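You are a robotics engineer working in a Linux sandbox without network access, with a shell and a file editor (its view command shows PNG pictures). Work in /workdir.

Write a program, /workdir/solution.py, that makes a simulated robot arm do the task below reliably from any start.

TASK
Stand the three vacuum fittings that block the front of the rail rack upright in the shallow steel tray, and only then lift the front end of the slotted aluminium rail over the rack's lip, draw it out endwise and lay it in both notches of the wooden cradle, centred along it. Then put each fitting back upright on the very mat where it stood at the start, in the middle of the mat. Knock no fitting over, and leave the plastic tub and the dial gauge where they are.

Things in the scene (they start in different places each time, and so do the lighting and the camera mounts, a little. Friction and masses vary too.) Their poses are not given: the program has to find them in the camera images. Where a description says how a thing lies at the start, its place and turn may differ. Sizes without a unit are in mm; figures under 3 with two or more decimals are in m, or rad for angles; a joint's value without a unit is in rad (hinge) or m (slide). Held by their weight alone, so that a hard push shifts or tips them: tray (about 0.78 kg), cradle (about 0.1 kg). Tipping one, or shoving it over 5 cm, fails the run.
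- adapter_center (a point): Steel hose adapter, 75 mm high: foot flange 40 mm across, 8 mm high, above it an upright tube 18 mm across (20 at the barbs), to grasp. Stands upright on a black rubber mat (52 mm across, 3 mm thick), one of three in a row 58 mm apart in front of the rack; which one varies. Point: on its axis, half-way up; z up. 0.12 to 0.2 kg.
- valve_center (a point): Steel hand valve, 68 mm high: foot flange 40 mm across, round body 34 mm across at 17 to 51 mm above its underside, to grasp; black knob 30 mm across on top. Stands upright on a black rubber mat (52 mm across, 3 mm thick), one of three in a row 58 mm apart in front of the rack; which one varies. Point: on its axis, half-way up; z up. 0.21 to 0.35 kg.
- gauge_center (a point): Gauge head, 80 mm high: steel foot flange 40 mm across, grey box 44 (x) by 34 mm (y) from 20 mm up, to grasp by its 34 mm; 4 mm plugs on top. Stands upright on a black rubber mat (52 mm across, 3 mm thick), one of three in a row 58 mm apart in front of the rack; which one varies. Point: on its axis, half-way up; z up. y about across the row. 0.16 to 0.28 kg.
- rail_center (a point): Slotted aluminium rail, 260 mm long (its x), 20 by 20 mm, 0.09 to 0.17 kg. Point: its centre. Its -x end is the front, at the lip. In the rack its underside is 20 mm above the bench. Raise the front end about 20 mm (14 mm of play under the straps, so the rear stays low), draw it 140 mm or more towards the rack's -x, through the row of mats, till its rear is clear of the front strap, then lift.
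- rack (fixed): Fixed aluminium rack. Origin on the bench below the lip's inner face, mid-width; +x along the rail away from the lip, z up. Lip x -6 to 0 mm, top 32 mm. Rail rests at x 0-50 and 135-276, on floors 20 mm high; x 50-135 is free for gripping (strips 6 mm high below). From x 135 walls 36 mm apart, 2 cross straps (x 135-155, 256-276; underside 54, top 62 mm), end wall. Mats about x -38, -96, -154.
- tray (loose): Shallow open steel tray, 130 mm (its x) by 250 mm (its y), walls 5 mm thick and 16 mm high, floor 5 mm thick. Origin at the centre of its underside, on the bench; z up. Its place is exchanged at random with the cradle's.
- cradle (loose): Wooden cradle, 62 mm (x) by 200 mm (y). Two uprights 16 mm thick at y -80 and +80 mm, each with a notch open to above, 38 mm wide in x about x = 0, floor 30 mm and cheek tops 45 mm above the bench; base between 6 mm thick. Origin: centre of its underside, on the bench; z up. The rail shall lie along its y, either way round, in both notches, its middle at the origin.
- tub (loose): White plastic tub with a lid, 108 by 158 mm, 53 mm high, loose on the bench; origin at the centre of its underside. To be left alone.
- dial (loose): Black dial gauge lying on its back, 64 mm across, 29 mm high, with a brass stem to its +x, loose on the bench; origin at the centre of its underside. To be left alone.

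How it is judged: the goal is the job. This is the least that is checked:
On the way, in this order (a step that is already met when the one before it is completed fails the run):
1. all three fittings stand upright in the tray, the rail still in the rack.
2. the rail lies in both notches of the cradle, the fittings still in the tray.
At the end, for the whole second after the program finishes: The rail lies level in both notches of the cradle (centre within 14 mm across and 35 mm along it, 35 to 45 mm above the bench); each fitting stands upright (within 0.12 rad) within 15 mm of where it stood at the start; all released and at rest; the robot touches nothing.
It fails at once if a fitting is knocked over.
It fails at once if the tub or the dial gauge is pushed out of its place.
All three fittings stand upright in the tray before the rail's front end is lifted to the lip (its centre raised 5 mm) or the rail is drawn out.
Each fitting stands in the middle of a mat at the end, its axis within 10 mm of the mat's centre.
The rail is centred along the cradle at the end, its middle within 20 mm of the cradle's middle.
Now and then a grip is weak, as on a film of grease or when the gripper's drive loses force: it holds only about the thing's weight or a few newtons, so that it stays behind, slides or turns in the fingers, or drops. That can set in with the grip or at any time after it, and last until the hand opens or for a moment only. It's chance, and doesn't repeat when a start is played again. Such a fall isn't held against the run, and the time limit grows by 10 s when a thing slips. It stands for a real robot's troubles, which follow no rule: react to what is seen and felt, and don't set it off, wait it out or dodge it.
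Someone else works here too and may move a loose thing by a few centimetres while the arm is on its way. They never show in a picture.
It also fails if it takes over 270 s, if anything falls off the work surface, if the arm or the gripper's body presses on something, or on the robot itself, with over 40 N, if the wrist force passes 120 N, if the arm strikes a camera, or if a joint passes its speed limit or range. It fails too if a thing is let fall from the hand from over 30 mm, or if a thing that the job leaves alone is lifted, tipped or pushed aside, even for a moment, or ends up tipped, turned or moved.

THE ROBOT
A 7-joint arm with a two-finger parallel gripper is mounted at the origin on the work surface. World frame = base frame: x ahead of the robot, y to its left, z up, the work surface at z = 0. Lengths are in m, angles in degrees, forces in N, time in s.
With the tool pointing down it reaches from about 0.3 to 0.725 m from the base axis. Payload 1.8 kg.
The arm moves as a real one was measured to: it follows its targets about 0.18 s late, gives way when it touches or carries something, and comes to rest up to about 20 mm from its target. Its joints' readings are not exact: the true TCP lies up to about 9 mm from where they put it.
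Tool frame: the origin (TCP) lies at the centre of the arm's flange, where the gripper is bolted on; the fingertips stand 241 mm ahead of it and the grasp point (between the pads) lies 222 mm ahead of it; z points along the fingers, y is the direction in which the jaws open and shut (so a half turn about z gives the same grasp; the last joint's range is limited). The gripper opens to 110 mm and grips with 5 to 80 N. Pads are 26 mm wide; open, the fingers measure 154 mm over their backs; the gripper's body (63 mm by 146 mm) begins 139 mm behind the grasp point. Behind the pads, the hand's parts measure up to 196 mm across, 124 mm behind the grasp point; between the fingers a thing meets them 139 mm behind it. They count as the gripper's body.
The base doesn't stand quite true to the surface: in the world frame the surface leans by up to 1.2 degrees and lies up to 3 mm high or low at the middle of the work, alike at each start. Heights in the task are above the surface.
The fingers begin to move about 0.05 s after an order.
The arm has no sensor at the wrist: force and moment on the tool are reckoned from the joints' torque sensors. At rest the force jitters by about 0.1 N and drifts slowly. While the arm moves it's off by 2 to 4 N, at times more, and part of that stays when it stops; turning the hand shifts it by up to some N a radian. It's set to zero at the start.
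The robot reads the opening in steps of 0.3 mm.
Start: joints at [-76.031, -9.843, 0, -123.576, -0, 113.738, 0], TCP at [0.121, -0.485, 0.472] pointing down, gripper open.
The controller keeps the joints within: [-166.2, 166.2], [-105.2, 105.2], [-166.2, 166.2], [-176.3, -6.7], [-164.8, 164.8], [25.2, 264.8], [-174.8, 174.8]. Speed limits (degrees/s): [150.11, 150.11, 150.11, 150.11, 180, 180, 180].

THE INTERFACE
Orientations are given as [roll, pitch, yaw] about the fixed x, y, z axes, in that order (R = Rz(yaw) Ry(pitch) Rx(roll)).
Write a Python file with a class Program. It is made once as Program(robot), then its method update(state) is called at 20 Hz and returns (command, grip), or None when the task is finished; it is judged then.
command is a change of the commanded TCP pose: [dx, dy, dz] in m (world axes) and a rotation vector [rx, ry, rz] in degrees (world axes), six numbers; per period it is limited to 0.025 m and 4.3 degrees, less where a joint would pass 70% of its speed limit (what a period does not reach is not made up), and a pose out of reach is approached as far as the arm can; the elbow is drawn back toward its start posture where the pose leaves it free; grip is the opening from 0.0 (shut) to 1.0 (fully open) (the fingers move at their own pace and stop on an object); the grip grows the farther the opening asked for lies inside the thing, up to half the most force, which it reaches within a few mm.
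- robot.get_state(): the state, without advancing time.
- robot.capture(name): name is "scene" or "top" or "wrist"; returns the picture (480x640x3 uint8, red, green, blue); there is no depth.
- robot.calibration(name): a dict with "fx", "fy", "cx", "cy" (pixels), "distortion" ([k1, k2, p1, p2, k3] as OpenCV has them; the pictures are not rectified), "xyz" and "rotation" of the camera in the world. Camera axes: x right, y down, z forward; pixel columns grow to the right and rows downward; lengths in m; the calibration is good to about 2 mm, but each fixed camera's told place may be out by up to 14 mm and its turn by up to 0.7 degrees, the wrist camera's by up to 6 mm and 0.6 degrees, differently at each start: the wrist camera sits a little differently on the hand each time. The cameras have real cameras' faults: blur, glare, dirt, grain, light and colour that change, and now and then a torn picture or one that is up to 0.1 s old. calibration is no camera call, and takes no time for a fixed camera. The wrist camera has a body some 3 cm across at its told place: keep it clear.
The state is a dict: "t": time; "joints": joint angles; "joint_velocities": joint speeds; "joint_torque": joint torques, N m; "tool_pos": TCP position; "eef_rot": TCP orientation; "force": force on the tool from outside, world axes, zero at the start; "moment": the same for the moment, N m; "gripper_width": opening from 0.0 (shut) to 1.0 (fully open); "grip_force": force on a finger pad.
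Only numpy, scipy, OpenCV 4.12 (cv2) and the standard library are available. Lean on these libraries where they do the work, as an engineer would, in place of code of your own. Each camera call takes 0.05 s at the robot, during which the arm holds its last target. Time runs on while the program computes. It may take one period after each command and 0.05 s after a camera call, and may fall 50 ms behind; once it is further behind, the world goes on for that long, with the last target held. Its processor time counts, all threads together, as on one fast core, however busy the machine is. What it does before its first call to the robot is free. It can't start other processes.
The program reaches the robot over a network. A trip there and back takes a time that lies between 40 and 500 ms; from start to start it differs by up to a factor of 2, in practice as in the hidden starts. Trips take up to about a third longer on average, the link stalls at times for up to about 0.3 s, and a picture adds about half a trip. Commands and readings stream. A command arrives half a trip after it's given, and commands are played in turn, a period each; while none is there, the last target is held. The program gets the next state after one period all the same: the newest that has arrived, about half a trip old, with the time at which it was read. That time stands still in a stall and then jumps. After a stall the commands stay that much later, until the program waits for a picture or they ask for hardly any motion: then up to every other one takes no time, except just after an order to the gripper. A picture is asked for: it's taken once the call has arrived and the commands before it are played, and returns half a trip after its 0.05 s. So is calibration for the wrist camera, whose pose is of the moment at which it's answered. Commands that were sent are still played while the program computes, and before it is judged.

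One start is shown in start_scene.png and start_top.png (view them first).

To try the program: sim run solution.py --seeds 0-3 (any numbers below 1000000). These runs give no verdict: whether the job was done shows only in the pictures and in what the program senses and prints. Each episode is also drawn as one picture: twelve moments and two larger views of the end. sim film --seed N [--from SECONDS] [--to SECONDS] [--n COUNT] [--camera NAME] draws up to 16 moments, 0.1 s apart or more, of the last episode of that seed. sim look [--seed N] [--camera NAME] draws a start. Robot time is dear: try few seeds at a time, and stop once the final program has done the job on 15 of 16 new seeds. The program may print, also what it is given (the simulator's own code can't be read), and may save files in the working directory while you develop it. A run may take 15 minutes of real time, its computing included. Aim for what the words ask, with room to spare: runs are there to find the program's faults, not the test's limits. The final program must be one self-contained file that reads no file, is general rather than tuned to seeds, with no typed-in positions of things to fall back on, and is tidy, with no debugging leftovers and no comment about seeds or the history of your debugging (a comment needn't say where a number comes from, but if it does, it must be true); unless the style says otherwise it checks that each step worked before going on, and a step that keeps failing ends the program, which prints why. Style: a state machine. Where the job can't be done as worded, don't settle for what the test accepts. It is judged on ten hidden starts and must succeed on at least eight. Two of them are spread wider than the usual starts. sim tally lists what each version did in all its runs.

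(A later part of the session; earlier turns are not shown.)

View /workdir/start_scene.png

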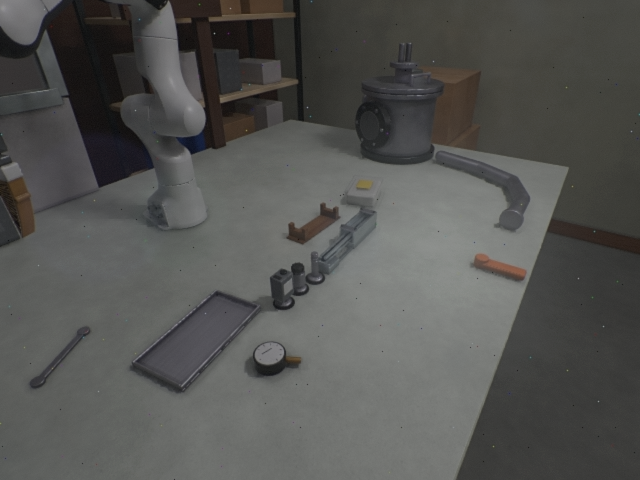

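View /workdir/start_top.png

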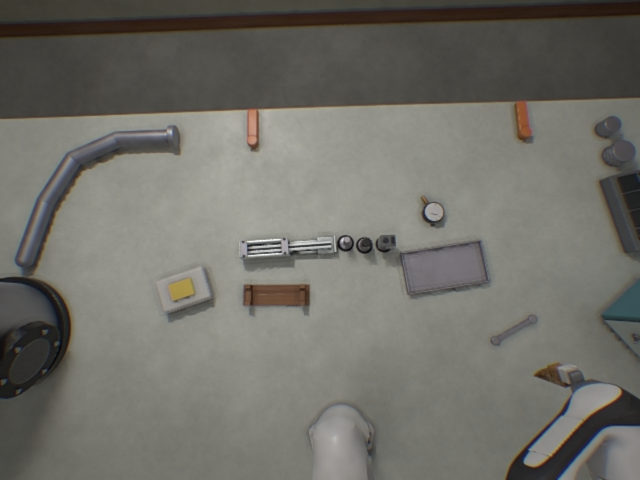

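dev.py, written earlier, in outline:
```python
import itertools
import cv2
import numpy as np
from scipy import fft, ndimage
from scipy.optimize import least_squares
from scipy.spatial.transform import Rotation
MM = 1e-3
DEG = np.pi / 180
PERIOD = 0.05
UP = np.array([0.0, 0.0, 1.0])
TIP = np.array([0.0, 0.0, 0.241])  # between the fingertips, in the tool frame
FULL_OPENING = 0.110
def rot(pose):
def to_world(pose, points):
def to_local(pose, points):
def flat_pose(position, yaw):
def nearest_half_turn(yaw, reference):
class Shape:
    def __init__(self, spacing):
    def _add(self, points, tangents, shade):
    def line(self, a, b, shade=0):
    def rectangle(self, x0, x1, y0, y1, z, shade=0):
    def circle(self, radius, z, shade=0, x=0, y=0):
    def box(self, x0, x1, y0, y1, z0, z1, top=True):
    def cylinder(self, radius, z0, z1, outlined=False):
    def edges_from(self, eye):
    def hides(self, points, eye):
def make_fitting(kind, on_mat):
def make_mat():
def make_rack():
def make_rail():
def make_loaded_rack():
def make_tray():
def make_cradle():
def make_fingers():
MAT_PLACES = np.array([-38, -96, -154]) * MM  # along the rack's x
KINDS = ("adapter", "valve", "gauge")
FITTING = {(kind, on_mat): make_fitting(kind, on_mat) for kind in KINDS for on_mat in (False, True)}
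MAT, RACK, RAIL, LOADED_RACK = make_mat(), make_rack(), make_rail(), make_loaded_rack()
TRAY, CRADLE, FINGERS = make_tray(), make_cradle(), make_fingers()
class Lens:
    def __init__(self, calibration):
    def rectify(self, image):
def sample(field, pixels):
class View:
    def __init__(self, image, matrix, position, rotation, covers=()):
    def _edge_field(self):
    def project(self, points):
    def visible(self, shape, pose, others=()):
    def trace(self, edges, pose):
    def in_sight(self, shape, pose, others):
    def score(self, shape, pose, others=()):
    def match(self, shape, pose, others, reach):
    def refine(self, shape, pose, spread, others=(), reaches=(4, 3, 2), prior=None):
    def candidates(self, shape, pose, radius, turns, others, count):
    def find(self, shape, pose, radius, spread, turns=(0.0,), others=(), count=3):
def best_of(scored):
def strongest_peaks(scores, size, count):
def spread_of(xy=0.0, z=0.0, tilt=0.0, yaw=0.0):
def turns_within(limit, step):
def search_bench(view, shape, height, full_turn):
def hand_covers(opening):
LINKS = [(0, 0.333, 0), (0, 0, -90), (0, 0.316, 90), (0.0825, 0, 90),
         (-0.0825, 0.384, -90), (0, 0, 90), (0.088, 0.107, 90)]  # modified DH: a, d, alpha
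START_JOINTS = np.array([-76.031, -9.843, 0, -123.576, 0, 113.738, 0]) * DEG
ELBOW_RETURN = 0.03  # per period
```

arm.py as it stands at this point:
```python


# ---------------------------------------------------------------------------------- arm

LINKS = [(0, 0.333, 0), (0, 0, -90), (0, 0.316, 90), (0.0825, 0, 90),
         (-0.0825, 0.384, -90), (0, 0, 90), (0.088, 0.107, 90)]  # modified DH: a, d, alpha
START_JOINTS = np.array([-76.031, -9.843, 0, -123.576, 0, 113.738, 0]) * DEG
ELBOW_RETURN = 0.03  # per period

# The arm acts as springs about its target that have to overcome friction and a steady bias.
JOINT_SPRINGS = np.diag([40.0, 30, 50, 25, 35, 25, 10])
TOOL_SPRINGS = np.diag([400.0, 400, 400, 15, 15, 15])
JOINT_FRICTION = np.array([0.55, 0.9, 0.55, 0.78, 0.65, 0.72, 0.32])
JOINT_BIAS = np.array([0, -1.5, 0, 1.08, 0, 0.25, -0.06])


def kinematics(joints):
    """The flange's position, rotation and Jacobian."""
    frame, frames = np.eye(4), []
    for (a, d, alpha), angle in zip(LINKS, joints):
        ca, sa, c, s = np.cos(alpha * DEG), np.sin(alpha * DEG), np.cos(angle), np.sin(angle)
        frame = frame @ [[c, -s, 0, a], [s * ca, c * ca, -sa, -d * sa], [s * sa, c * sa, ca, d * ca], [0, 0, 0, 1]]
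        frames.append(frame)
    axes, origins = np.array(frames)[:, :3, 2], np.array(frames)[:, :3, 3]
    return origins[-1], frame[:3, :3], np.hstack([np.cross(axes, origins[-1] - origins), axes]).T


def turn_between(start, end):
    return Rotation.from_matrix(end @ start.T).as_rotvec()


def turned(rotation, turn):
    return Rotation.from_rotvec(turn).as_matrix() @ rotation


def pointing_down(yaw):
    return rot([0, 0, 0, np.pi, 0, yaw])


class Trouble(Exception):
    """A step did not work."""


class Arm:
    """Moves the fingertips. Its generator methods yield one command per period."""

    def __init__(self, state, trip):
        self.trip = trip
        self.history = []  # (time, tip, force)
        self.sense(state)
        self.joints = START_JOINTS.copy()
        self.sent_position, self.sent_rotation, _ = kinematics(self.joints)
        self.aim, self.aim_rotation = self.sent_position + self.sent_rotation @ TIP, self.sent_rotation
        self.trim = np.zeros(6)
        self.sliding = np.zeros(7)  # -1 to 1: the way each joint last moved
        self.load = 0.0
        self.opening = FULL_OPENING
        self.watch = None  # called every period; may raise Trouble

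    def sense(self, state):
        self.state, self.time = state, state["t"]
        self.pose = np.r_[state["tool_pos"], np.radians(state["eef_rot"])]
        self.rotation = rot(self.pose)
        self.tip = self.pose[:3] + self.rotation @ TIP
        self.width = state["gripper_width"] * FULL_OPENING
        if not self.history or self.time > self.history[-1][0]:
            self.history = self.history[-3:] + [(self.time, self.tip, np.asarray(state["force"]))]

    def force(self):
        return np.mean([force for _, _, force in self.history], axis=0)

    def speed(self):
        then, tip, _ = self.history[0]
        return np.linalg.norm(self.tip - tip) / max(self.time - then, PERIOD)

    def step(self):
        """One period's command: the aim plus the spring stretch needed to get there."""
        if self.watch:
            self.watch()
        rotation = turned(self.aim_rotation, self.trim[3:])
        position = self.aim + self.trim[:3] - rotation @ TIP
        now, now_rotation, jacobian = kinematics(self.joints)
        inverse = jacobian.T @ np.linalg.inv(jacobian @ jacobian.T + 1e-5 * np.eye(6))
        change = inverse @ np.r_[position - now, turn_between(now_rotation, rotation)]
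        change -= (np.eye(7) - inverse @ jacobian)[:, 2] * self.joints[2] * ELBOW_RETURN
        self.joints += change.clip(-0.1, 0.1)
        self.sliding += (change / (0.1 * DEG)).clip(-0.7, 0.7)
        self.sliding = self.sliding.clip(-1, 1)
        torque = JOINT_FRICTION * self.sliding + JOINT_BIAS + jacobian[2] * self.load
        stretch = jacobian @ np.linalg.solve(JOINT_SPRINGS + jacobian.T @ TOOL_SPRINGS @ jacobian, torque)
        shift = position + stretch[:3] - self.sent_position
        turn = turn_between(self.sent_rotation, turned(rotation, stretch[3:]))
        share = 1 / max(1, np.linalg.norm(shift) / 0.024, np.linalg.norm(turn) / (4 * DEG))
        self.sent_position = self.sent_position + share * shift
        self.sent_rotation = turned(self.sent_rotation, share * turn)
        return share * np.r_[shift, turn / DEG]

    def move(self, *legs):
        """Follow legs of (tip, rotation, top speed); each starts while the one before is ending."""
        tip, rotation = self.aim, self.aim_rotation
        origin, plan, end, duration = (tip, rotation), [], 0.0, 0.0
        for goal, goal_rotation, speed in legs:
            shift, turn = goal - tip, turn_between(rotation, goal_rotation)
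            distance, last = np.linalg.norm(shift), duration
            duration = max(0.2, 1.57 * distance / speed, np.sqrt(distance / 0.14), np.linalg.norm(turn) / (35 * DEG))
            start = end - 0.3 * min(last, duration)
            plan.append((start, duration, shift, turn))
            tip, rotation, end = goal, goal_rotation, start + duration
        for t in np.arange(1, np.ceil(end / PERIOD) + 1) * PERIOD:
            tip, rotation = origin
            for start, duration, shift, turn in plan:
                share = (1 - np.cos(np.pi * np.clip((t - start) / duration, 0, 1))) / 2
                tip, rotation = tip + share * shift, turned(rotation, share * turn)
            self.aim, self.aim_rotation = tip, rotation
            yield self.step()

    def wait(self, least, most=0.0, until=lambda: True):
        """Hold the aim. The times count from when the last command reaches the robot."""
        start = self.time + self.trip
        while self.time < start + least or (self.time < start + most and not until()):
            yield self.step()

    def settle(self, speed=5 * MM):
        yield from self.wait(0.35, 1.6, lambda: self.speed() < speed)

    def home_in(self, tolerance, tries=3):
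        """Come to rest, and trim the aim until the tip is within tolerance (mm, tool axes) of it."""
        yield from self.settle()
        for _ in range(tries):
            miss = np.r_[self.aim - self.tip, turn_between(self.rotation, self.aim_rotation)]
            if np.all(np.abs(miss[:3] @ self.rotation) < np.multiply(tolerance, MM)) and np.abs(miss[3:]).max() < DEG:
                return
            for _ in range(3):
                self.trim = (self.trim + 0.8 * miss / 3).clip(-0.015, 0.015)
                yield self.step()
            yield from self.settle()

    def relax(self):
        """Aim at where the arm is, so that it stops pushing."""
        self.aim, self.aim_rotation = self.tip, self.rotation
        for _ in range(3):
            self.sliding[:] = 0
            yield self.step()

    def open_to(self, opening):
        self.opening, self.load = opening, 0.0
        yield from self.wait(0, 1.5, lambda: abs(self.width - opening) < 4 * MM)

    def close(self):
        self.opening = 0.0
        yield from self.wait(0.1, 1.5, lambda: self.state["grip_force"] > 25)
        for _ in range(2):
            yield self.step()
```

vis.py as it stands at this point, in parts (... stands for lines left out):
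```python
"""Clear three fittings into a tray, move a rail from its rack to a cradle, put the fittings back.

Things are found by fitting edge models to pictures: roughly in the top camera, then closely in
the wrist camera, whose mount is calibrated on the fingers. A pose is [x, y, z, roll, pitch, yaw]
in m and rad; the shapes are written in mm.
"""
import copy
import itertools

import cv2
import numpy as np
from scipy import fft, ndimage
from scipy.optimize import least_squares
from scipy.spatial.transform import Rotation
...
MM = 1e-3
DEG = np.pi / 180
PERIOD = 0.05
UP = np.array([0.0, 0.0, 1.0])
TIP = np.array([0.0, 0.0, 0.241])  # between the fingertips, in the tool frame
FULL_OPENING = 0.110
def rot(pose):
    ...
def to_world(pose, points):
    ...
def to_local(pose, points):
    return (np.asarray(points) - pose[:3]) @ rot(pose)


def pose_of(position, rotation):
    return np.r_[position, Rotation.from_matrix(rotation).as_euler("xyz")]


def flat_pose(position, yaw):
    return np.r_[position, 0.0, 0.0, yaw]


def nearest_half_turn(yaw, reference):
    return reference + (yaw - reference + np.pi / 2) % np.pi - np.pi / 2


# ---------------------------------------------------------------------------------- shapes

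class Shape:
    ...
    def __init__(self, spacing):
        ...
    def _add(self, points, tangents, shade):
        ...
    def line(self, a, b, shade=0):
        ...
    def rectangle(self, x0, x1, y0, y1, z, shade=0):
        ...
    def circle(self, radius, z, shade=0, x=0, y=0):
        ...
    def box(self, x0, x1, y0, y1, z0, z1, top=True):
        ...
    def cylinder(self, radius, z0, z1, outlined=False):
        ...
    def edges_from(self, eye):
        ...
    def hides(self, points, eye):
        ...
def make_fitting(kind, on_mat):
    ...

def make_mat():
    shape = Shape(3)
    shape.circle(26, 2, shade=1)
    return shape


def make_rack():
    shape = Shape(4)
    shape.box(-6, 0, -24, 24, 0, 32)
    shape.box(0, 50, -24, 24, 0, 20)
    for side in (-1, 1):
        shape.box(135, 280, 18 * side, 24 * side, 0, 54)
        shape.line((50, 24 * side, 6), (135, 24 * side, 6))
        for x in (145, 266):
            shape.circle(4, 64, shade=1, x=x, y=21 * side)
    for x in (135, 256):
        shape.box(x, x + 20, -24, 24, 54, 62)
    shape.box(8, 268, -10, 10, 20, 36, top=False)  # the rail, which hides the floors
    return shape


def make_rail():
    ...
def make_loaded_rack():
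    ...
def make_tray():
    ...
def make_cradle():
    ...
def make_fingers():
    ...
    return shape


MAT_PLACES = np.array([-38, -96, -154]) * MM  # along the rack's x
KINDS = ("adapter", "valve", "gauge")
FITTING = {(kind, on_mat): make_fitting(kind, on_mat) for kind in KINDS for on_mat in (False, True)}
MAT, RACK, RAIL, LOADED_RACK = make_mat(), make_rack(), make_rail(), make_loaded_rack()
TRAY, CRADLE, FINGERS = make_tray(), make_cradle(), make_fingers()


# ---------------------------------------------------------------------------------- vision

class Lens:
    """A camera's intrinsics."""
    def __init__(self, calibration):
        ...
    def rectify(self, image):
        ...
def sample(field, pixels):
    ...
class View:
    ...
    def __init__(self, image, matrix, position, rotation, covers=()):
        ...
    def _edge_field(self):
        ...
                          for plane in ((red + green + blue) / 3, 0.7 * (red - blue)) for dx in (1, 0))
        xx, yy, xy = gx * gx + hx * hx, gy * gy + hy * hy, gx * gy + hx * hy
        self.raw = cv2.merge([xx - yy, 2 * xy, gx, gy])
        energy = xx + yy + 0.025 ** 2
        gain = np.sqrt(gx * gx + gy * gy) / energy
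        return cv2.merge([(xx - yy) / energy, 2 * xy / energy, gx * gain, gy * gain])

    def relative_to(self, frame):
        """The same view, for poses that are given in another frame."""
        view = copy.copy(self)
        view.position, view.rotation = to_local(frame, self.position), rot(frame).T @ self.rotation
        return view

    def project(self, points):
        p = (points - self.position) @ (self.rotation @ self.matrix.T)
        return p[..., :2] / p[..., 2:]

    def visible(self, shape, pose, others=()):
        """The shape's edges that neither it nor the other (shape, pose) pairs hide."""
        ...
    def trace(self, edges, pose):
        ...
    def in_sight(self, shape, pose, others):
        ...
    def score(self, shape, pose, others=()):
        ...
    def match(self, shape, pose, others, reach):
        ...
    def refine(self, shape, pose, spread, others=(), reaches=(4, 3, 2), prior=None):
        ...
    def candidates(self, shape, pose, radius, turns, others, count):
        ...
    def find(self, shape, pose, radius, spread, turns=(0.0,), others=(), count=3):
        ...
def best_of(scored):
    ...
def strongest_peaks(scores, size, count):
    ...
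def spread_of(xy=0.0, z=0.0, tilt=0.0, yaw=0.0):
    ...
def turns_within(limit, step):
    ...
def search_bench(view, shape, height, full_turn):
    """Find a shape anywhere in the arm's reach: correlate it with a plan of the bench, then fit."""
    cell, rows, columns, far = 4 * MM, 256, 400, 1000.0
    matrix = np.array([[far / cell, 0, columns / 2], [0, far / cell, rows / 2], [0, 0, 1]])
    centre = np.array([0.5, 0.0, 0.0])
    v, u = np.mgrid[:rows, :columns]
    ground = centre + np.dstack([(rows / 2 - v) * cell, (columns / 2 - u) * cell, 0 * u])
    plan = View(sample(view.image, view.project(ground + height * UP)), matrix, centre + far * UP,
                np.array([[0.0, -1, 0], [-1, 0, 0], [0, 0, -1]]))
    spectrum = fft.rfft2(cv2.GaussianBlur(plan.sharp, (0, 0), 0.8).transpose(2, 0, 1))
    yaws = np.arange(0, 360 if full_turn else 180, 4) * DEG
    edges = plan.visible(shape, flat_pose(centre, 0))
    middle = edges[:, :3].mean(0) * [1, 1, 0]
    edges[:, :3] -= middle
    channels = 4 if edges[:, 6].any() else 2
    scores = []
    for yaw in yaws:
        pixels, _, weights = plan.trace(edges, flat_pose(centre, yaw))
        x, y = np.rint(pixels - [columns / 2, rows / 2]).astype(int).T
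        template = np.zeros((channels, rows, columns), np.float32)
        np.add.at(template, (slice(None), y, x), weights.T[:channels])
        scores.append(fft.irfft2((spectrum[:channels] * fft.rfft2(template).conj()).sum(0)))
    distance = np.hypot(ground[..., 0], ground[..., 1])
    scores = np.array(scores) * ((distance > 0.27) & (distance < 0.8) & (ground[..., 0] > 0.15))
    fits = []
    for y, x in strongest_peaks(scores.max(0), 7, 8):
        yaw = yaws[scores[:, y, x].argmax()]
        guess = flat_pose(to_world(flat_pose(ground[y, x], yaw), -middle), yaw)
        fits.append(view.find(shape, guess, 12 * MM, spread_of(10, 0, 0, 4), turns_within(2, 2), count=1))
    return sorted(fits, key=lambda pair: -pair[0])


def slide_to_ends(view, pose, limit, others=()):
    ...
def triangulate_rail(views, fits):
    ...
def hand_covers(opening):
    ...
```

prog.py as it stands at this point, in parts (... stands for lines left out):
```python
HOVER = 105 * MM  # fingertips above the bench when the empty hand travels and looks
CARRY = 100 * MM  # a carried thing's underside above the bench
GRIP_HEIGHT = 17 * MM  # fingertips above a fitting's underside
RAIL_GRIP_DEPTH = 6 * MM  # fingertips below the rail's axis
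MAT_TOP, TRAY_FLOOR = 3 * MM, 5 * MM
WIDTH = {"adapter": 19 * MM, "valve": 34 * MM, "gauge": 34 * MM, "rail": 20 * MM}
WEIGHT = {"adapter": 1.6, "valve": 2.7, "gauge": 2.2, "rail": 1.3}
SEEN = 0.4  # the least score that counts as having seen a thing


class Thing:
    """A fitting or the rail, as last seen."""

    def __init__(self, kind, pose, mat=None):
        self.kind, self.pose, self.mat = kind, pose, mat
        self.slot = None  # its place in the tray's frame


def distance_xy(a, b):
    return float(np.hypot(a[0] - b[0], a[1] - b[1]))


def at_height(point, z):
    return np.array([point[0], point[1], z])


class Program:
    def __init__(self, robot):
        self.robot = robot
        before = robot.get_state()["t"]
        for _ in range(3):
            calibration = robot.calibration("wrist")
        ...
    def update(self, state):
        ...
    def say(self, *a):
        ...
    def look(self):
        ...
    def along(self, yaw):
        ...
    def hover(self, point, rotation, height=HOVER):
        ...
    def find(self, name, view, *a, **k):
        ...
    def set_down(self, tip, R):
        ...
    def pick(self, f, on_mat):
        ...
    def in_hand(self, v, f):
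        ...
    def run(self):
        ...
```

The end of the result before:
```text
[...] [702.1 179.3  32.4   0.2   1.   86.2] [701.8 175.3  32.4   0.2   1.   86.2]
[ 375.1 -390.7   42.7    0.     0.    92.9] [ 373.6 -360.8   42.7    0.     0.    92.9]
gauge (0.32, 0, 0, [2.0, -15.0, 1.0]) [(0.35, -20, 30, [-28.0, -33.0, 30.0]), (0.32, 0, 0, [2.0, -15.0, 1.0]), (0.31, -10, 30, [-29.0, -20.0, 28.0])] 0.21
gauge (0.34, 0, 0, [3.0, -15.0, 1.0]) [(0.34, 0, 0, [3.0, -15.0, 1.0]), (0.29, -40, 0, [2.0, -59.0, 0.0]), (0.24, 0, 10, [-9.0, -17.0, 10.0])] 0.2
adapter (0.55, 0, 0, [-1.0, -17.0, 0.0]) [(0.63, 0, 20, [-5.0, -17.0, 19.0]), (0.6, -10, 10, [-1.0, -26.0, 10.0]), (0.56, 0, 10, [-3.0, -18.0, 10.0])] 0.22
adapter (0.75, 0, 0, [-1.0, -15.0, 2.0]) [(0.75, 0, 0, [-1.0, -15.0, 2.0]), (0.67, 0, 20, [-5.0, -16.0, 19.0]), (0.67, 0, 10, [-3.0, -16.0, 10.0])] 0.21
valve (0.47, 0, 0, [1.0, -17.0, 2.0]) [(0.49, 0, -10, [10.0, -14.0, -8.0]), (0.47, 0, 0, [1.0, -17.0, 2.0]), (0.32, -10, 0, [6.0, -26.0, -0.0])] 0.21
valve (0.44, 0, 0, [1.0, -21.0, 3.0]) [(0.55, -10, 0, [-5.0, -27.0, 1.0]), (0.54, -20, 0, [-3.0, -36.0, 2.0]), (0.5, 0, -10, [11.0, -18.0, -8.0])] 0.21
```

```bash
cd /workdir; python3 - <<'E'
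s=open('arm.py').read()
s=s.replace('[0.55, 0.9, 0.55, 0.78, 0.65, 0.72, 0.32]','[0.52, 0.6, 0.65, 0.52, 0.75, 0.72, 0.32]')
s=s.replace('JOINT_BIAS = np.array([0, -1.5, 0, 1.08, 0, 0.25, -0.06])','JOINT_BIAS = np.array([0, -1.5, 0, 0.95, 0.1, 0.2, -0.06])\nUNBALANCED_WEIGHT = 0.6')
s=s.replace('jacobian[2] * self.load','jacobian[2] * (self.load + UNBALANCED_WEIGHT)')
s=s.replace('''            self.aim, self.aim_rotation = tip, rotation
''','''            self.trim *= np.exp(-np.linalg.norm(tip - self.aim) / 0.1)  # a trim only holds nearby
            self.aim, self.aim_rotation = tip, rotation
''')
s=s.replace('''class Arm:''','''class Slip(Trouble):
    """The grip has gone weak, or the hand is empty."""


class Contact(Trouble):
    """The hand has met resistance."""


class Arm:''')
s=s.replace('''    def relax(self):''','''    def guarded(self, motion, limit):
        """Run a motion, but raise Contact if the force on the hand changes by more than limit."""
        free = self.force()
        for command in motion:
            yield command
            if np.linalg.norm(self.force() - free) > limit:
                raise Contact("the hand met resistance")

    def approach(self, tip, rotation):
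        """Line up above a point and come down to just short of it."""
        yield from self.move((at_height(tip, self.aim[2]), rotation, 0.2), (tip + 10 * MM * UP, rotation, 0.09))
        yield from self.home_in((2, 2, 4))

    def lower_onto(self, tip, rotation):
        """Come down until something bears the hand, expected with the fingertips at tip."""
        try:
            if self.aim[2] > tip[2] + 15 * MM:
                yield from self.guarded(self.approach(tip, rotation), 10)
            free = self.force()[2]
            for depth in (8, 14, 20, 26):
                yield from self.move((tip - depth * MM * UP, rotation, 0.035))
                yield from self.settle()
                short, push = self.tip[2] - self.aim[2], self.force()[2] - free
                if short / MM + push > 10:
                    break
            else:
                raise Trouble("felt no surface where one was expected")
        except Contact:
            pass
        self.watch = None
        yield from self.relax()

    def relax(self):''')
s=s.replace('''def turn_between''','''def turn_between''')
open('arm.py','w').write(s)
s=open('vis.py').read()
s=s.replace('''def nearest_half_turn''','''def distance_xy(a, b):
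    return float(np.hypot(a[0] - b[0], a[1] - b[1]))


def at_height(point, z):
    return np.array([point[0], point[1], z])


def nearest_half_turn''').replace('import copy\n','import collections\nimport copy\n')
open('vis.py','w').write(s)
E
cat > prog.py <<'E'


# ---------------------------------------------------------------------------------- cameras

class Cameras:
    """Takes views. The wrist camera's mount is corrected from pictures of the open fingers."""

    def __init__(self, robot, arm, wrist_calibration):
        self.robot, self.arm = robot, arm
        self.wrist_lens = Lens(wrist_calibration)
        position, rotation = self.placement(wrist_calibration)
        self.told_mount = to_local(arm.pose, position), arm.rotation.T @ rotation
        self.finger_fits = []

    @staticmethod
    def placement(calibration):
        return (np.asarray(calibration["xyz"], float),
                Rotation.from_euler("xyz", calibration["rotation"], degrees=True).as_matrix())

    def top(self):
        calibration = self.robot.calibration("top")
        lens = Lens(calibration)
        return View(lens.rectify(self.robot.capture("top")), lens.matrix, *self.placement(calibration))

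    def wrist(self):
        arm, matrix = self.arm, self.wrist_lens.matrix
        image = self.wrist_lens.rectify(self.robot.capture("wrist"))
        arm.sense(self.robot.get_state())
        if len(self.finger_fits) < 7 and arm.width > FULL_OPENING - 0.5 * MM:
            score, fit = View(image, matrix, *self.told_mount).find(
                FINGERS, np.zeros(6), 10 * MM, spread_of(4, 4, 0.3, 0.3))
            if score > 0.6:
                self.finger_fits.append(fit)
        error = np.median(self.finger_fits or [np.zeros(6)], axis=0)
        return View(image, matrix, to_world(arm.pose, to_local(error, self.told_mount[0])),
                    arm.rotation @ rot(error).T @ self.told_mount[1],
                    [to_world(arm.pose, cover) for cover in hand_covers(arm.width)])


# ---------------------------------------------------------------------------------- the job

HOVER = 108 * MM  # fingertips above the bench when the empty hand travels and looks
CARRY = 102 * MM  # a carried thing's underside above the bench
MAT_TOP, TRAY_FLOOR = 3 * MM, 5 * MM
STRAP_X, STRAP_TOP = 135 * MM, 62 * MM  # the front strap's near edge and its top
RAIL_GRIP_X = 114 * MM  # the farthest along the rack that the pads stay clear of its walls
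RAIL_HALF = 130 * MM
RAIL_IN_RACK = np.array([138, 0, 30]) * MM
RAIL_IN_CRADLE = 40 * MM  # height of its axis
DRAW_LINE = np.array([STRAP_X, 0, 38.5 * MM, 0, 3.9 * DEG, 0])  # passes lip and strap with equal play
GRIP_HEIGHT = {"adapter": 22 * MM, "valve": 23 * MM, "gauge": 32 * MM, "rail": -6 * MM}  # of the fingertips
WIDTH = {"adapter": 18 * MM, "valve": 34 * MM, "gauge": 34 * MM, "rail": 20 * MM}
WEIGHT = {"adapter": 1.6, "valve": 2.7, "gauge": 2.2, "rail": 1.3}
RELEASE_OPENING = {"adapter": 52 * MM, "valve": 60 * MM, "gauge": 60 * MM, "rail": 46 * MM}
FIRM_GRIP = 22.0
SEEN = 0.38  # the least score that counts as having seen a thing
MOST_TRIES = 5


class Thing:
    """A fitting or the rail, as last seen."""

    def __init__(self, kind, pose, mat=None):
        self.kind, self.pose, self.mat = kind, pose, mat
        self.in_hand = None  # its pose in the tool frame while it is held


def hand_rotation(pose):
    """The hand pointing down a pose's z with its jaws along y, whichever way suits the last joint."""
    yaw = nearest_half_turn(pose[5], np.arctan2(pose[1], pose[0]) - 80 * DEG)
    return rot(pose) @ pointing_down(yaw - pose[5])


def fitting_spread(kind):
    return spread_of(xy=10, yaw=8 if kind == "gauge" else 0)


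def route(start, goal, obstacles):
    """Way points from start to goal that do not lead over the obstacles, if there are such."""
    ring = [0.09 * np.array([np.cos(a), np.sin(a), 0]) for a in np.arange(8) * np.pi / 4]

    def cost(points):
        legs = list(zip([start, *points], points))
        track = np.vstack([np.linspace(a, b, 30) for a, b in legs])[:, :2]
        gap = min([0.05] + [np.linalg.norm(track - o[:2], axis=1).min() for o in obstacles])
        return sum(distance_xy(a, b) + 0.05 for a, b in legs) - 20 * gap

    def detours(point):
        return [[]] + [[point + step] for step in ring if 0.33 < np.hypot(*(point + step)[:2]) < 0.72]

    return min((a + b + [goal] for a in detours(start) for b in detours(goal)), key=cost)


class Program:
    """The state machine. A state is a generator that yields commands and returns the next state."""

    def __init__(self, robot):
        before = robot.get_state()["t"]
        for _ in range(3):  # timed, to learn how long a trip over the network takes
            calibration = robot.calibration("wrist")
        state = robot.get_state()
        self.arm = Arm(state, trip=float(np.clip((state["t"] - before) / 2.5, 0.05, 0.6)))
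        self.cameras = Cameras(robot, self.arm, calibration)
        self.rack = self.tray = self.cradle = self.rail = None
        self.fittings = []  # from the rack outwards
        self.thing = None  # the one being worked on
        self.rail_laid = False
        self.failures = collections.Counter()
        self.commands = self.run()

    def update(self, state):
        self.arm.sense(state)
        command = next(self.commands, None)
        return None if command is None else (command, self.arm.opening / FULL_OPENING)

    def run(self):
        after_trouble = {self.measure_rack: self.survey, self.pick_fitting: self.find_fitting,
                         self.check_fitting: self.find_fitting, self.pick_rail: self.find_rail,
                         self.draw_rail: self.recover, self.check_rail: self.find_rail}
        state = self.survey
        while state:
            try:
                state = yield from state()
            except Trouble as trouble:
                self.arm.watch = None
                step = state.__name__ + (f" ({self.thing.kind})" if self.thing else "")
                self.failures[step] += 1
                print(f"{self.arm.time:.1f} s, {step}: {trouble}")
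                if isinstance(trouble, Contact):
                    yield from self.arm.relax()
                if self.failures[step] >= MOST_TRIES:
                    print(f"Giving up: {step} failed {MOST_TRIES} times.")
                    return
                state = self.recover if isinstance(trouble, Slip) else after_trouble.get(state, state)
        print(f"Done after {self.arm.time:.1f} s.")

    # States: finding things and choosing what to do

    def survey(self):
        """Find the rack, tray and cradle roughly, with the arm out of the top camera's way."""
        position, rotation, _ = kinematics(START_JOINTS)
        if self.rack is not None:
            yield from self.hover(position, rotation, 2 * HOVER)
        view = self.cameras.top()
        self.cameras.wrist()
        self.rack, self.tray, self.cradle = (
            require(name, search_bench(view, shape, height, full_turn), 0.3)
            for name, shape, height, full_turn in (("rack", LOADED_RACK, 30 * MM, True),
                                                   ("tray", TRAY, 15 * MM, False),
                                                   ("cradle", CRADLE, 15 * MM, False)))
        return self.measure_rack

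    def measure_rack(self):
        """Locate the rack closely, and feel its height on the front strap."""
        yield from self.hover(to_world(self.rack, [0.15, 0, 0]), hand_rotation(self.rack), 0.15)
        view = self.cameras.wrist()
        _, rough = view.find(RACK, self.rack, 85 * MM, spread_of(10, 4, 0, 3), turns_within(6, 2), count=5)
        self.rack = require("rack", best_of(view.find(RACK, rough + [0, 0, z * MM, 0, 0, 0], 8 * MM,
                                                      spread_of(10, 6, 0, 3), count=1) for z in (-6, 0, 6)), 0.42)
        strap, rotation = to_world(self.rack, [STRAP_X + 10 * MM, 0, STRAP_TOP]), hand_rotation(self.rack)
        self.arm.opening = 8 * MM
        yield from self.arm.lower_onto(strap, rotation)
        if abs(self.arm.tip[2] - strap[2]) > 12 * MM:
            raise Trouble("the strap is not where it was seen")
        self.rack[2] = self.tray[2] = self.cradle[2] = self.arm.tip[2] - STRAP_TOP
        self.rail = Thing("rail", flat_pose(to_world(self.rack, RAIL_IN_RACK), self.rack[5]))
        return self.identify_fittings

    def identify_fittings(self):
        """Find out which fitting stands on which mat, and where the mats are."""
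        view = yield from self.view_row()
        places = [flat_pose(to_world(self.rack, [x, 0, 0]), self.rack[5]) for x in MAT_PLACES]
        fits = [{kind: view.find(FITTING[kind, True], place + [0, 0, MAT_TOP, 0, 0, 0], 35 * MM, fitting_spread(kind),
                                 turns_within(16, 8) if kind == "gauge" else (0.0,)) for kind in KINDS}
                for place in places]
        order = max(itertools.permutations(KINDS), key=lambda kinds: sum(
            fit[kind][0] - 3 * distance_xy(fit[kind][1], place) for fit, kind, place in zip(fits, kinds, places)))
        self.fittings = [Thing(kind, require(kind, fit[kind])) for fit, kind in zip(fits, order)]
        for fitting, place in zip(self.fittings, places):
            place[5] = fitting.pose[5]
            fitting.mat = require("mat", view.find(MAT, place, 20 * MM, spread_of(10), others=self.solids()))
        return self.choose

    def choose(self):
        """Pick the next job from where things were last seen."""
        yield self.arm.step()
        waiting = [fitting for fitting in self.fittings if not self.in_place(fitting)]
        if waiting:
            self.thing = waiting[0 if self.rail_laid else -1]
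            return self.pick_fitting
        self.thing = None if self.rail_laid else self.rail
        return self.check_row if self.rail_laid else self.pick_rail

    def check_row(self):
        """Take a last look at the fittings on their mats."""
        view = yield from self.view_row()
        for fitting in self.fittings:
            fitting.pose = require(fitting.kind, self.spot(view, fitting, fitting.pose, 35 * MM), 0.3)
        return None if all(map(self.in_place, self.fittings)) else self.choose

    # States: the fittings

    def pick_fitting(self):
        fitting = self.thing
        yield from self.hover(fitting.pose, self.jaws_for(fitting))
        fitting.pose = require(fitting.kind, self.spot(self.cameras.wrist(), fitting, fitting.pose, 45 * MM))
        yield from self.reach_around(fitting.pose[:3] + GRIP_HEIGHT[fitting.kind] * UP, self.jaws_for(fitting))
        yield from self.grip()
        return self.return_fitting if self.rail_laid else self.park_fitting

    def park_fitting(self):
        """Stand the held fitting in the tray."""
        fitting, rotation = self.thing, hand_rotation(self.tray_slot())
        outlook = self.tray_slot()[:3]
        behind = (self.tray[:3] - outlook) @ rotation[:, 0]
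        outlook += max(0.0, behind - 35 * MM) * rotation[:, 0]  # keeps the tray's far wall in view
        yield from self.carry(outlook, rotation, 30 * MM * self.failures["tray unseen"])
        self.failures["tray unseen"] += 1
        self.tray = require("tray", self.cameras.wrist().find(
            TRAY, self.tray, 75 * MM, spread_of(10, 0, 0, 3), turns_within(12, 2), self.solids()))
        self.failures["tray unseen"] = 0
        yield from self.put_down(self.tray_slot())
        return self.check_fitting

    def return_fitting(self):
        """Stand the held fitting on its own mat."""
        place = self.thing.mat + [0, 0, MAT_TOP, 0, 0, 0]
        yield from self.carry(*self.hand_for(place))
        yield from self.arm.home_in((3, 3, 8), tries=1)
        yield from self.put_down(place)
        return self.check_fitting

    def check_fitting(self):
        fitting = self.thing
        yield from self.hover(self.arm.aim, self.arm.aim_rotation)
        view = self.cameras.wrist()
        fitting.pose = require(fitting.kind, self.spot(view, fitting, fitting.pose, 25 * MM))
        if not self.in_place(fitting):
            raise Trouble("it does not stand where it should")
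        return self.choose

    def find_fitting(self):
        """Look for a fitting all around where it was lost."""
        fitting, tries = self.thing, self.failures[f"find_fitting ({self.thing.kind})"]
        rotation = hand_rotation(flat_pose(fitting.pose[:3], self.rack[5]))
        yield from self.hover(fitting.pose[:3] - (60 + 20 * tries) * MM * rotation[:, 0], rotation,
                              (130 + 30 * tries) * MM)
        view = self.cameras.wrist()
        tiles = np.arange(-2, 3) * 70 * MM if tries else np.arange(-1, 2) * 70 * MM
        fitting.pose = require(f"upright {fitting.kind}", best_of(
            self.spot(view, fitting, flat_pose(fitting.pose[:3] + [x, y, 0], fitting.pose[5]), 38 * MM, 180)
            for x in tiles for y in tiles))
        return self.choose

    # States: the rail

    def pick_rail(self):
        rail = self.rail
        yield from self.hover(self.rail_grip(), hand_rotation(flat_pose(rail.pose[:3], rail.pose[5])))
        view, expected = self.cameras.wrist(), rail.pose
        if self.rail_under_straps():
            self.rack = view.refine(RACK, self.rack, spread_of(2, 0, 0, 0.3), [(RAIL, rail.pose)])
        rail.pose = self.spot_rail(view, expected)
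        if distance_xy(rail.pose, expected) > 16 * MM:
            raise Trouble("it does not lie where it was expected")
        yield from self.reach_around(self.rail_grip(), hand_rotation(rail.pose))
        yield from self.grip()
        return self.draw_rail if self.rail_under_straps() else self.lay_rail

    def draw_rail(self):
        """Tilt the rail's front over the lip and draw it out along its own length."""
        arm, rail = self.arm, self.rail
        line = compose(self.rack, DRAW_LINE)

        def on_line(x):
            return self.hand_for(np.r_[to_world(line, [x, 0, 0]), line[3:]])

        yield from arm.move((*on_line(to_local(line, rail.pose[:3])[0]), 0.025))
        yield from arm.guarded(arm.home_in((4, 2, 1.5)), 12)
        for _ in range(3):
            yield from arm.guarded(arm.move((*on_line(-RAIL_HALF - 18 * MM), 0.07)), 9)
            yield from arm.settle()
            self.update_held_rail(self.cameras.wrist())
            if not self.rail_under_straps():
                return self.lay_rail
        raise Trouble("its rear end is not clear of the strap")

    def lay_rail(self):
        """Lay the held rail in the cradle's notches."""
        rotation = hand_rotation(self.rail_goal())
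        yield from self.carry(self.cradle[:3] - 40 * MM * rotation[:, 0], rotation,
                              30 * MM * self.failures["cradle unseen"])
        view = self.cameras.wrist()
        self.update_held_rail(view)
        self.failures["cradle unseen"] += 1
        self.cradle = require("cradle", view.find(CRADLE, self.cradle, 75 * MM, spread_of(10, 2, 0, 3),
                                                  turns_within(16, 2), [(RAIL, self.rail.pose)], count=5))
        self.failures["cradle unseen"] = 0
        yield from self.put_down(self.rail_goal())
        return self.check_rail

    def check_rail(self):
        rotation = hand_rotation(self.rail_goal())
        yield from self.hover(self.cradle[:3] - 20 * MM * rotation[:, 0], rotation, 0.13)
        view = self.cameras.wrist()
        self.rail.pose = self.spot_rail(view, self.rail_goal())
        self.cradle = require("cradle", view.find(CRADLE, self.cradle, 30 * MM, spread_of(10, 0, 0, 3),
                                                  turns_within(6, 2), [(RAIL, self.rail.pose)]))
        front, middle, rear = to_local(self.cradle, to_world(self.rail.pose, np.outer([-80, 0, 80], [MM, 0, 0])))
        if max(abs(front[0]), abs(rear[0])) > 10.5 * MM or abs(middle[1]) > 12 * MM:
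            raise Trouble("it is not centred in both notches")
        self.rail_laid = True
        return self.choose

    def find_rail(self):
        """Look at the rail from both sides, which also tells its height and slope."""
        guess, views, fits = flat_pose(at_height(self.rail.pose, self.rack[2] + 25 * MM), self.rail.pose[5]), [], []
        for side in (-1, 1):
            rotation = hand_rotation(guess)
            yield from self.hover(guess[:3] + rotation @ [-60 * MM, side * 60 * MM - 20 * MM, 0], rotation, 0.16)
            views.append(self.cameras.wrist())
            fits.append(self.spot_rail(views[-1], guess, 70 * MM, 30))
            guess = fits[0]
        pose = slide_to_ends(views[1], triangulate_rail(views, fits), 40 * MM, [(STRAPS, self.rack)])
        if not 0 < pose[2] - self.rack[2] < 75 * MM or abs(pose[4]) > 25 * DEG:
            raise Trouble("the two views of it do not agree")
        pose[2] = max(pose[2], self.rack[2] + 10 * MM)
        self.rail.pose = pose
        return self.pick_rail

    def recover(self):
        """After a slip or a jam: put down what is still in the hand, then look for it afresh."""
        arm, thing = self.arm, self.thing
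        lost_at = compose(arm.pose, thing.in_hand)
        yield from arm.settle()
        thing.pose = lost_at
        if not self.hand_empty():
            thing.pose = compose(arm.pose, thing.in_hand)
            ground = self.ground(thing.pose) + GRIP_HEIGHT[thing.kind]
            if thing is self.rail:
                ground += RAIL_IN_RACK[2] if self.rail_under_straps() else 10 * MM
            arm.watch = lambda: self.feel_grip(firmly=False)
            try:
                yield from arm.lower_onto(at_height(arm.tip, ground), arm.aim_rotation)
            except Slip:
                arm.watch = None
        yield from self.release()
        return self.find_rail if thing is self.rail else self.find_fitting

    # Motions that the states share

    def hover(self, point, rotation, height=HOVER):
        """Take the empty hand up and over a point, open it wide and come to rest."""
        arm, bench = self.arm, self.rack[2]
        if arm.aim[2] < bench + HOVER - 5 * MM:
            yield from arm.move((at_height(arm.aim, bench + HOVER), arm.aim_rotation, 0.2))
        arm.opening = FULL_OPENING
        goal = at_height(np.asarray(point[:3]) * min(1, 0.76 / np.hypot(point[0], point[1])), bench + height)
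        if np.linalg.norm(goal - arm.aim) > MM:
            yield from arm.move((goal, rotation, 0.35))
        yield from arm.settle()

    def reach_around(self, tip, rotation):
        """Bring the fingers down on either side of the thing."""
        arm = self.arm
        arm.opening = RELEASE_OPENING[self.thing.kind]
        yield from arm.guarded(arm.move((at_height(tip, arm.aim[2]), rotation, 0.1), (tip, rotation, 0.12)), 10)
        yield from arm.guarded(arm.home_in((3, 1.5, 2 if self.thing is self.rail else 3)), 10)
        if np.linalg.norm(arm.tip - tip) > 7 * MM:
            raise Trouble("the fingers did not get around it")

    def grip(self):
        arm, thing = self.arm, self.thing
        yield from arm.close()
        thing.in_hand = compose(inverse(arm.pose), thing.pose)
        if abs(arm.width + 2 * MM - WIDTH[thing.kind]) > 6 * MM or arm.state["grip_force"] < FIRM_GRIP:
            complaint = f"poor grip: {arm.width / MM:.0f} mm wide, {arm.state['grip_force']:.0f} N"
            yield from self.release()
            raise Trouble(complaint)
        thing.in_hand = squared_by_pads(thing.in_hand)
        arm.load, source = WEIGHT[thing.kind], arm.aim
        # A weak grip is renewed where there is room to put the thing down; a fitting that has
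        # left its place is taken on to the next one for as long as it stays in the fingers.
        arm.watch = lambda: self.feel_grip(firmly=thing is self.rail or distance_xy(arm.aim, source) < 3 * MM)

    def carry(self, point, rotation, extra_height=0.0):
        """Lift the held thing above everything on the bench and take it over a point."""
        arm, thing = self.arm, self.thing
        z = self.rack[2] + CARRY + max(GRIP_HEIGHT[thing.kind], 5 * MM) + extra_height
        start = at_height(arm.aim, z)
        points = route(start, at_height(point, z), [f.pose for f in self.fittings if f is not thing])
        yield from arm.move((start, arm.aim_rotation, 0.15), *((p, rotation, 0.25) for p in points))
        yield from arm.settle()
        thing.pose = compose(arm.pose, thing.in_hand)

    def put_down(self, place):
        yield from self.arm.lower_onto(*self.hand_for(place))
        self.thing.pose = flat_pose(place[:3], compose(self.arm.pose, self.thing.in_hand)[5])
        yield from self.release()

    def release(self):
        self.thing.in_hand = None
        yield from self.arm.open_to(RELEASE_OPENING[self.thing.kind])

    # What is felt and seen

    def hand_empty(self):
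        return self.arm.width < 9 * MM

    def feel_grip(self, firmly):
        if self.hand_empty():
            raise Slip("it has slipped out of the hand")
        if firmly and self.arm.grip_force() < FIRM_GRIP:
            raise Slip("the grip has gone weak")

    def solids(self, without=None):
        return [(FITTING[f.kind, False], f.pose) for f in self.fittings if f is not without]

    def spot(self, view, fitting, near, radius, turn=20):
        """Search for an upright fitting, passing over spots where another one fits better."""
        guess = flat_pose(at_height(near, self.ground(near)), near[5])
        turns = turns_within(turn, 10) if fitting.kind == "gauge" else (0.0,)
        by_mats = any(distance_xy(f.mat, near) < radius + 25 * MM for f in self.fittings)
        fits = []
        for on_mat in (False, True) if by_mats else (False,):
            score, pose = view.find(FITTING[fitting.kind, on_mat], guess, radius, fitting_spread(fitting.kind), turns)
            rivals = [f for f in self.fittings if f is not fitting and distance_xy(f.pose, pose) < 36 * MM]
            if any(view.find(FITTING[f.kind, on_mat], f.pose, 6 * MM, fitting_spread(f.kind))[0] > SEEN for f in rivals):
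                score = 0.0
            fits.append((score, flat_pose(at_height(pose, self.ground(pose)), pose[5])))
        return best_of(fits)

    def spot_rail(self, view, near, radius=20 * MM, turn=5):
        straps = [(STRAPS, self.rack)]
        _, pose = view.find(RAIL, near, radius, spread_of(10, 0, 0, 3), turns_within(turn, 1.5), straps, count=4)
        pose = view.refine(RAIL, slide_to_ends(view, pose, 2 * radius, straps), spread_of(2, 0, 0, 2), straps, (2,))
        return require("rail", (view.score(RAIL, pose, straps), pose))

    def update_held_rail(self, view):
        """See whether the rail has slid or swung in the fingers."""
        arm, rail = self.arm, self.rail
        pose = compose(arm.pose, rail.in_hand)
        pivot = np.r_[to_world(pose, [to_local(pose, arm.tip)[0], 0, 0]), pose[3:]]
        fits = []
        for swing in turns_within(24, 3):
            swung = compose(compose(pivot, np.array([0, 0, 0, 0, swing, 0])), compose(inverse(pivot), pose))
            swung = slide_to_ends(view, swung, 90 * MM)
            score = max(view.score(RAIL, np.r_[to_world(swung, [0, y * MM, 0]), swung[3:]]) for y in (-0.6, 0, 0.6))
            fits.append((score + (0.15 if abs(swing) < DEG else 0), swung))
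        score, seen = best_of(fits)
        rail.pose = seen if score > SEEN else pose
        rail.in_hand = compose(inverse(arm.pose), rail.pose)

    # Where things are and where they belong

    def in_tray(self, point, margin):
        return bool(np.all(np.abs(to_local(self.tray, point[:3])[:2]) < np.array([60, 120]) * MM - margin))

    def ground(self, point):
        """Height of whatever a thing would stand on at a point."""
        if self.in_tray(point, 0.0):
            return self.tray[2] + TRAY_FLOOR
        return self.rack[2] + MAT_TOP * any(distance_xy(f.mat, point) < 30 * MM for f in self.fittings)

    def in_place(self, fitting):
        if self.rail_laid:
            return distance_xy(fitting.pose, fitting.mat) < 6.5 * MM
        return self.in_tray(fitting.pose, 22 * MM)

    def tray_slot(self):
        """A place in the tray for the held fitting: far end first, within reach, clear of the others."""
        parked = [f.pose for f in self.fittings if f is not self.thing and self.in_tray(f.pose, -30 * MM)]
        far = -np.sign(to_local(self.tray, self.fittings[1].mat[:3])[1])
        taken = [to_local(self.tray, pose[:3])[1] for pose in parked]
        wanted = max(np.array([far, 0, -far]) * 76 * MM, key=lambda y: min([50 * MM] + [abs(y - t) for t in taken]))

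        def cost(spot):
            point = to_world(self.tray, spot)
            reach = np.hypot(*point[:2])
            return (np.hypot(spot[0], spot[1] - wanted) + 1.5 * max(0, reach - 0.71, 0.34 - reach)
                    + 3 * sum(max(0, 64 * MM - distance_xy(point, pose)) for pose in parked))

        spots = [(x * MM, y * MM, TRAY_FLOOR) for x in range(-20, 21, 10) for y in range(-84, 85, 4)
                 if parked or abs(y * MM - wanted) < 30 * MM]
        return flat_pose(to_world(self.tray, min(spots, key=cost)), self.tray[5] + np.pi / 2)

    def jaws_for(self, fitting):
        """The hand's rotation to grasp a fitting; a round one is taken where the fingers have room."""
        def room(turn):
            fingers = to_world(fitting.pose + [0, 0, 0, 0, 0, turn], np.outer([-38, 38], [0, MM, 0]))
            return min([52 * MM] + [distance_xy(finger, pose) for finger in fingers for _, pose in self.solids(fitting)])

        turn = 0.0 if fitting.kind == "gauge" else max(np.array([0, 30, -30, 60, -60, 90]) * DEG, key=room)
        return hand_rotation(fitting.pose + [0, 0, 0, 0, 0, turn])

    def rail_under_straps(self):
        rear = max(to_local(self.rack, to_world(self.rail.pose, np.outer([-1, 1], [RAIL_HALF, 0, 0]))),
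                   key=lambda end: end[0])
        return rear[0] > STRAP_X - 8 * MM and abs(rear[1]) < 20 * MM and rear[2] < STRAP_TOP

    def rail_grip(self):
        """Where the fingertips take the rail: as near its middle as the rack's walls allow."""
        x, y, _ = to_local(self.rack, self.rail.pose[:3])
        along = min(0.0, RAIL_GRIP_X - x) if abs(y) < 60 * MM else 0.0
        along *= np.sign(np.cos(self.rail.pose[5] - self.rack[5]))
        return to_world(self.rail.pose, [along, 0, GRIP_HEIGHT["rail"]])

    def rail_goal(self):
        return flat_pose(self.cradle[:3] + RAIL_IN_CRADLE * UP,
                         nearest_half_turn(self.cradle[5] + np.pi / 2, self.rail.pose[5]))

    def hand_for(self, place):
        """Fingertip position and hand rotation that bring the held thing to a place, either way round."""
        hands = [compose(compose(place, flat_pose(np.zeros(3), turn)), inverse(self.thing.in_hand))
                 for turn in (0, np.pi)]
        hand = max(hands, key=lambda pose: rot(pose)[:, 0] @ hand_rotation(place)[:, 0])
        return to_world(hand, TIP), rot(hand)
E
python3 - <<'E'
s=open('vis.py').read()
s=s.replace('''def flat_pose(''','''def compose(outer, inner):
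    return pose_of(to_world(outer, inner[:3]), rot(outer) @ rot(inner))


def inverse(pose):
    return pose_of(to_local(pose, np.zeros(3)), rot(pose).T)


def flat_pose(''')
a=s.index('    def relative_to');b=s.index('    def project')
s=s[:a]+s[b:]
s=s.replace('import copy\n','')
s=s.replace('return sorted(fits, key=lambda pair: -pair[0])','return best_of(fits)')
s=s.replace('''def make_rack():
    shape = Shape(4)
''','''def make_straps():
    shape = Shape(4)
    for x in (135, 256):
        shape.box(x, x + 20, -24, 24, 54, 62)
    return shape


def make_rack():
    shape = make_straps()
''').replace('''    for x in (135, 256):
        shape.box(x, x + 20, -24, 24, 54, 62)
    shape.box(8,''','''    shape.box(8,''')
s=s.replace('TRAY, CRADLE, FINGERS = make_tray()','STRAPS, TRAY, CRADLE, FINGERS = make_straps(), make_tray()')
open('vis.py','w').write(s)
s=open('arm.py').read()
s=s.replace('inverse','pseudoinverse')
s=s.replace('# (time, tip, force)','# (time, tip, force, grip force)').replace('np.asarray(state["force"]))]','np.asarray(state["force"]), state["grip_force"])]').replace('for _, _, force in','for _, _, force, _ in').replace('then, tip, _ =','then, tip, _, _ =')
s=s.replace('''    def speed(self):''','''    def grip_force(self):
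        return max(grip_force for _, _, _, grip_force in self.history[-2:])

    def speed(self):''')
open('arm.py','w').write(s)
s=open('prog.py').read()
s=s.replace('''def fitting_spread''','''def squared_by_pads(in_hand):
    """A pose in the tool frame once the flat pads have centred the thing and turned it parallel."""
    z = rot(in_hand)[:, 2] * [1, 0, 1]
    z /= np.linalg.norm(z)
    y = np.array([0.0, np.copysign(1, rot(in_hand)[1, 1]), 0.0])
    return pose_of(in_hand[:3] * [1, 0, 1], np.column_stack([np.cross(y, z), y, z]))


def require(name, fit, least=SEEN):
    """The pose of a (score, pose) fit that is good enough."""
    score, pose = fit
    if score < least:
        raise Trouble(f"cannot see the {name} (score {score:.2f})")
    return pose


def fitting_spread''')
open('prog.py','w').write(s)
s=open('logwrap.py').read()
s+='''

import functools as _ft
def _f(p): return ' '.join('%.1f' % v for v in np.r_[p[:3] * 1e3, p[3:] / DEG])
_req = require
def require(name, fit, least=SEEN):
    print(f'   {_ME.arm.time:.1f} {name} {fit[0]:.2f}', _f(fit[1])); return _req(name, fit, least)
_lo = Arm.lower_onto
def _lower(s, tip, R):
    t = s.time
    yield from _lo(s, tip, R)
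    print(f'   {s.time:.1f} touch', _f(s.tip - tip), f'took {s.time - t:.1f}')
Arm.lower_onto = _lower
_uh = _P.update_held_rail
def _u(s, v):
    a = s.rail.in_hand; _uh(s, v); print('   held rail', _f(a), '->', _f(s.rail.in_hand))
_P.update_held_rail = _u
'''
open('logwrap.py','w').write(s)
E
cat > mk.sh <<'E'
cat vis.py arm.py prog.py > solution.py; cat solution.py logwrap.py > dev.py
E
sh mk.sh; python3 -c "import dev" && time sim run dev.py --seeds 2-5
```

```text
seed 2: ran (14.1 s, 0.93 s of it while the program computed)
  peaks (forces smoothed over 0.04 s; joint_speed as a share of its limit): {'wrist_N': 7.32, 'joint_speed': 0.31}
  printed:
    log 6158
       1.9 rack 0.60 709.1 43.4 0.0 0.0 0.0 87.9
       1.9 tray 0.69 491.7 145.4 0.0 0.0 0.0 8.4
       1.9 cradle 0.61 410.3 -395.2 0.0 0.0 0.0 2.2
       8.1 rack 0.63 694.2 32.5 3.1 0.0 0.0 86.4
       12.4 touch 0.2 -0.6 0.8 took 4.3
    Traceback (most recent call last):
      File "/workdir/dev.py", line 1225, in update
        try: o = _P.update(s, st)
                 ~~~~~~~~~^^^^^^^
      File "/workdir/dev.py", line 788, in update
        command = next(self.commands, None)
      File "/workdir/dev.py", line 798, in run
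        state = yield from state()
                ^^^^^^^^^^^^^^^^^^
      File "/workdir/dev.py", line 846, in identify_fittings
        view = yield from self.view_row()
                          ^^^^^^^^^^^^^
    AttributeError: 'Program' object has no attribute 'view_row'
seed 3: ran (13.15 s, 0.93 s of it while the program computed)
  peaks (forces smoothed over 0.04 s; joint_speed as a share of its limit): {'wrist_N': 7.52, 'joint_speed': 0.29}; upsets: ['tray was moved 25 mm at 4.5 s']
  printed:
    log 16508
       1.5 rack 0.66 557.4 94.3 0.0 0.0 0.0 94.9
       1.5 tray 0.68 420.7 68.6 0.0 0.0 0.0 9.9
       1.5 cradle 0.63 390.7 -396.9 0.0 0.0 0.0 5.5
       7.5 rack 0.69 560.9 97.0 2.6 0.0 0.0 94.3
       11.5 touch 0.6 -1.0 -0.4 took 4.0
    Traceback (most recent call last):
      File "/workdir/dev.py", line 1225, in update
        try: o = _P.update(s, st)
                 ~~~~~~~~~^^^^^^^
      File "/workdir/dev.py", line 788, in update
        command = next(self.commands, None)
      File "/workdir/dev.py", line 798, in run
        state = yield from state()
                ^^^^^^^^^^^^^^^^^^
      File "/workdir/dev.py", line 846, in identify_fittings
        view = yield from self.view_row()
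                          ^^^^^^^^^^^^^
    AttributeError: 'Program' object has no attribute 'view_row'
seed 4: ran (14.47 s, 0.91 s of it while the program computed)
  peaks (forces smoothed over 0.04 s; joint_speed as a share of its limit): {'wrist_N': 7.3, 'joint_speed': 0.32}
  printed:
    log 40560
       1.8 rack 0.63 674.1 56.9 0.0 0.0 0.0 86.4
       1.8 tray 0.75 565.4 -302.9 0.0 0.0 0.0 -0.6
       1.8 cradle 0.67 564.1 227.4 0.0 0.0 0.0 3.1
       8.5 rack 0.66 694.2 49.4 3.2 0.0 0.0 87.5
       12.8 touch 0.2 -0.6 0.8 took 4.3
    Traceback (most recent call last):
      File "/workdir/dev.py", line 1225, in update
        try: o = _P.update(s, st)
                 ~~~~~~~~~^^^^^^^
      File "/workdir/dev.py", line 788, in update
        command = next(self.commands, None)
      File "/workdir/dev.py", line 798, in run
        state = yield from state()
                ^^^^^^^^^^^^^^^^^^
      File "/workdir/dev.py", line 846, in identify_fittings
        view = yield from self.view_row()
                          ^^^^^^^^^^^^^
    AttributeError: 'Program' object has no attribute 'view_row'
seed 5: ran (13.02 s, 0.92 s of it while the program computed)
  peaks (forces smoothed over 0.04 s; joint_speed as a share of its limit): {'wrist_N': 7.24, 'joint_speed': 0.32}
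  printed:
    log 87805
       1.4 rack 0.44 578.7 97.3 0.0 0.0 0.0 86.3
       1.4 tray 0.78 502.4 -287.9 0.0 0.0 0.0 -2.0
       1.4 cradle 0.65 494.8 185.2 0.0 0.0 0.0 175.1
       7.4 rack 0.66 583.9 91.2 2.9 0.0 0.0 84.1
       11.5 touch 0.3 -0.8 -0.1 took 4.1
    Traceback (most recent call last):
      File "/workdir/dev.py", line 1225, in update
        try: o = _P.update(s, st)
                 ~~~~~~~~~^^^^^^^
      File "/workdir/dev.py", line 788, in update
        command = next(self.commands, None)
      File "/workdir/dev.py", line 798, in run
        state = yield from state()
                ^^^^^^^^^^^^^^^^^^
      File "/workdir/dev.py", line 846, in identify_fittings
        view = yield from self.view_row()
                          ^^^^^^^^^^^^^
    AttributeError: 'Program' object has no attribute 'view_row'
seed 2 drawn, picture: /workdir/pics/film_9_2.png
seed 3 drawn, picture: /workdir/pics/film_9_3.png
seed 4 drawn, picture: /workdir/pics/film_9_4.png
seed 5 drawn, picture: /workdir/pics/film_9_5.png
4 run

real	0m11.471s
user	0m0.030s
sys	0m0.001s
```

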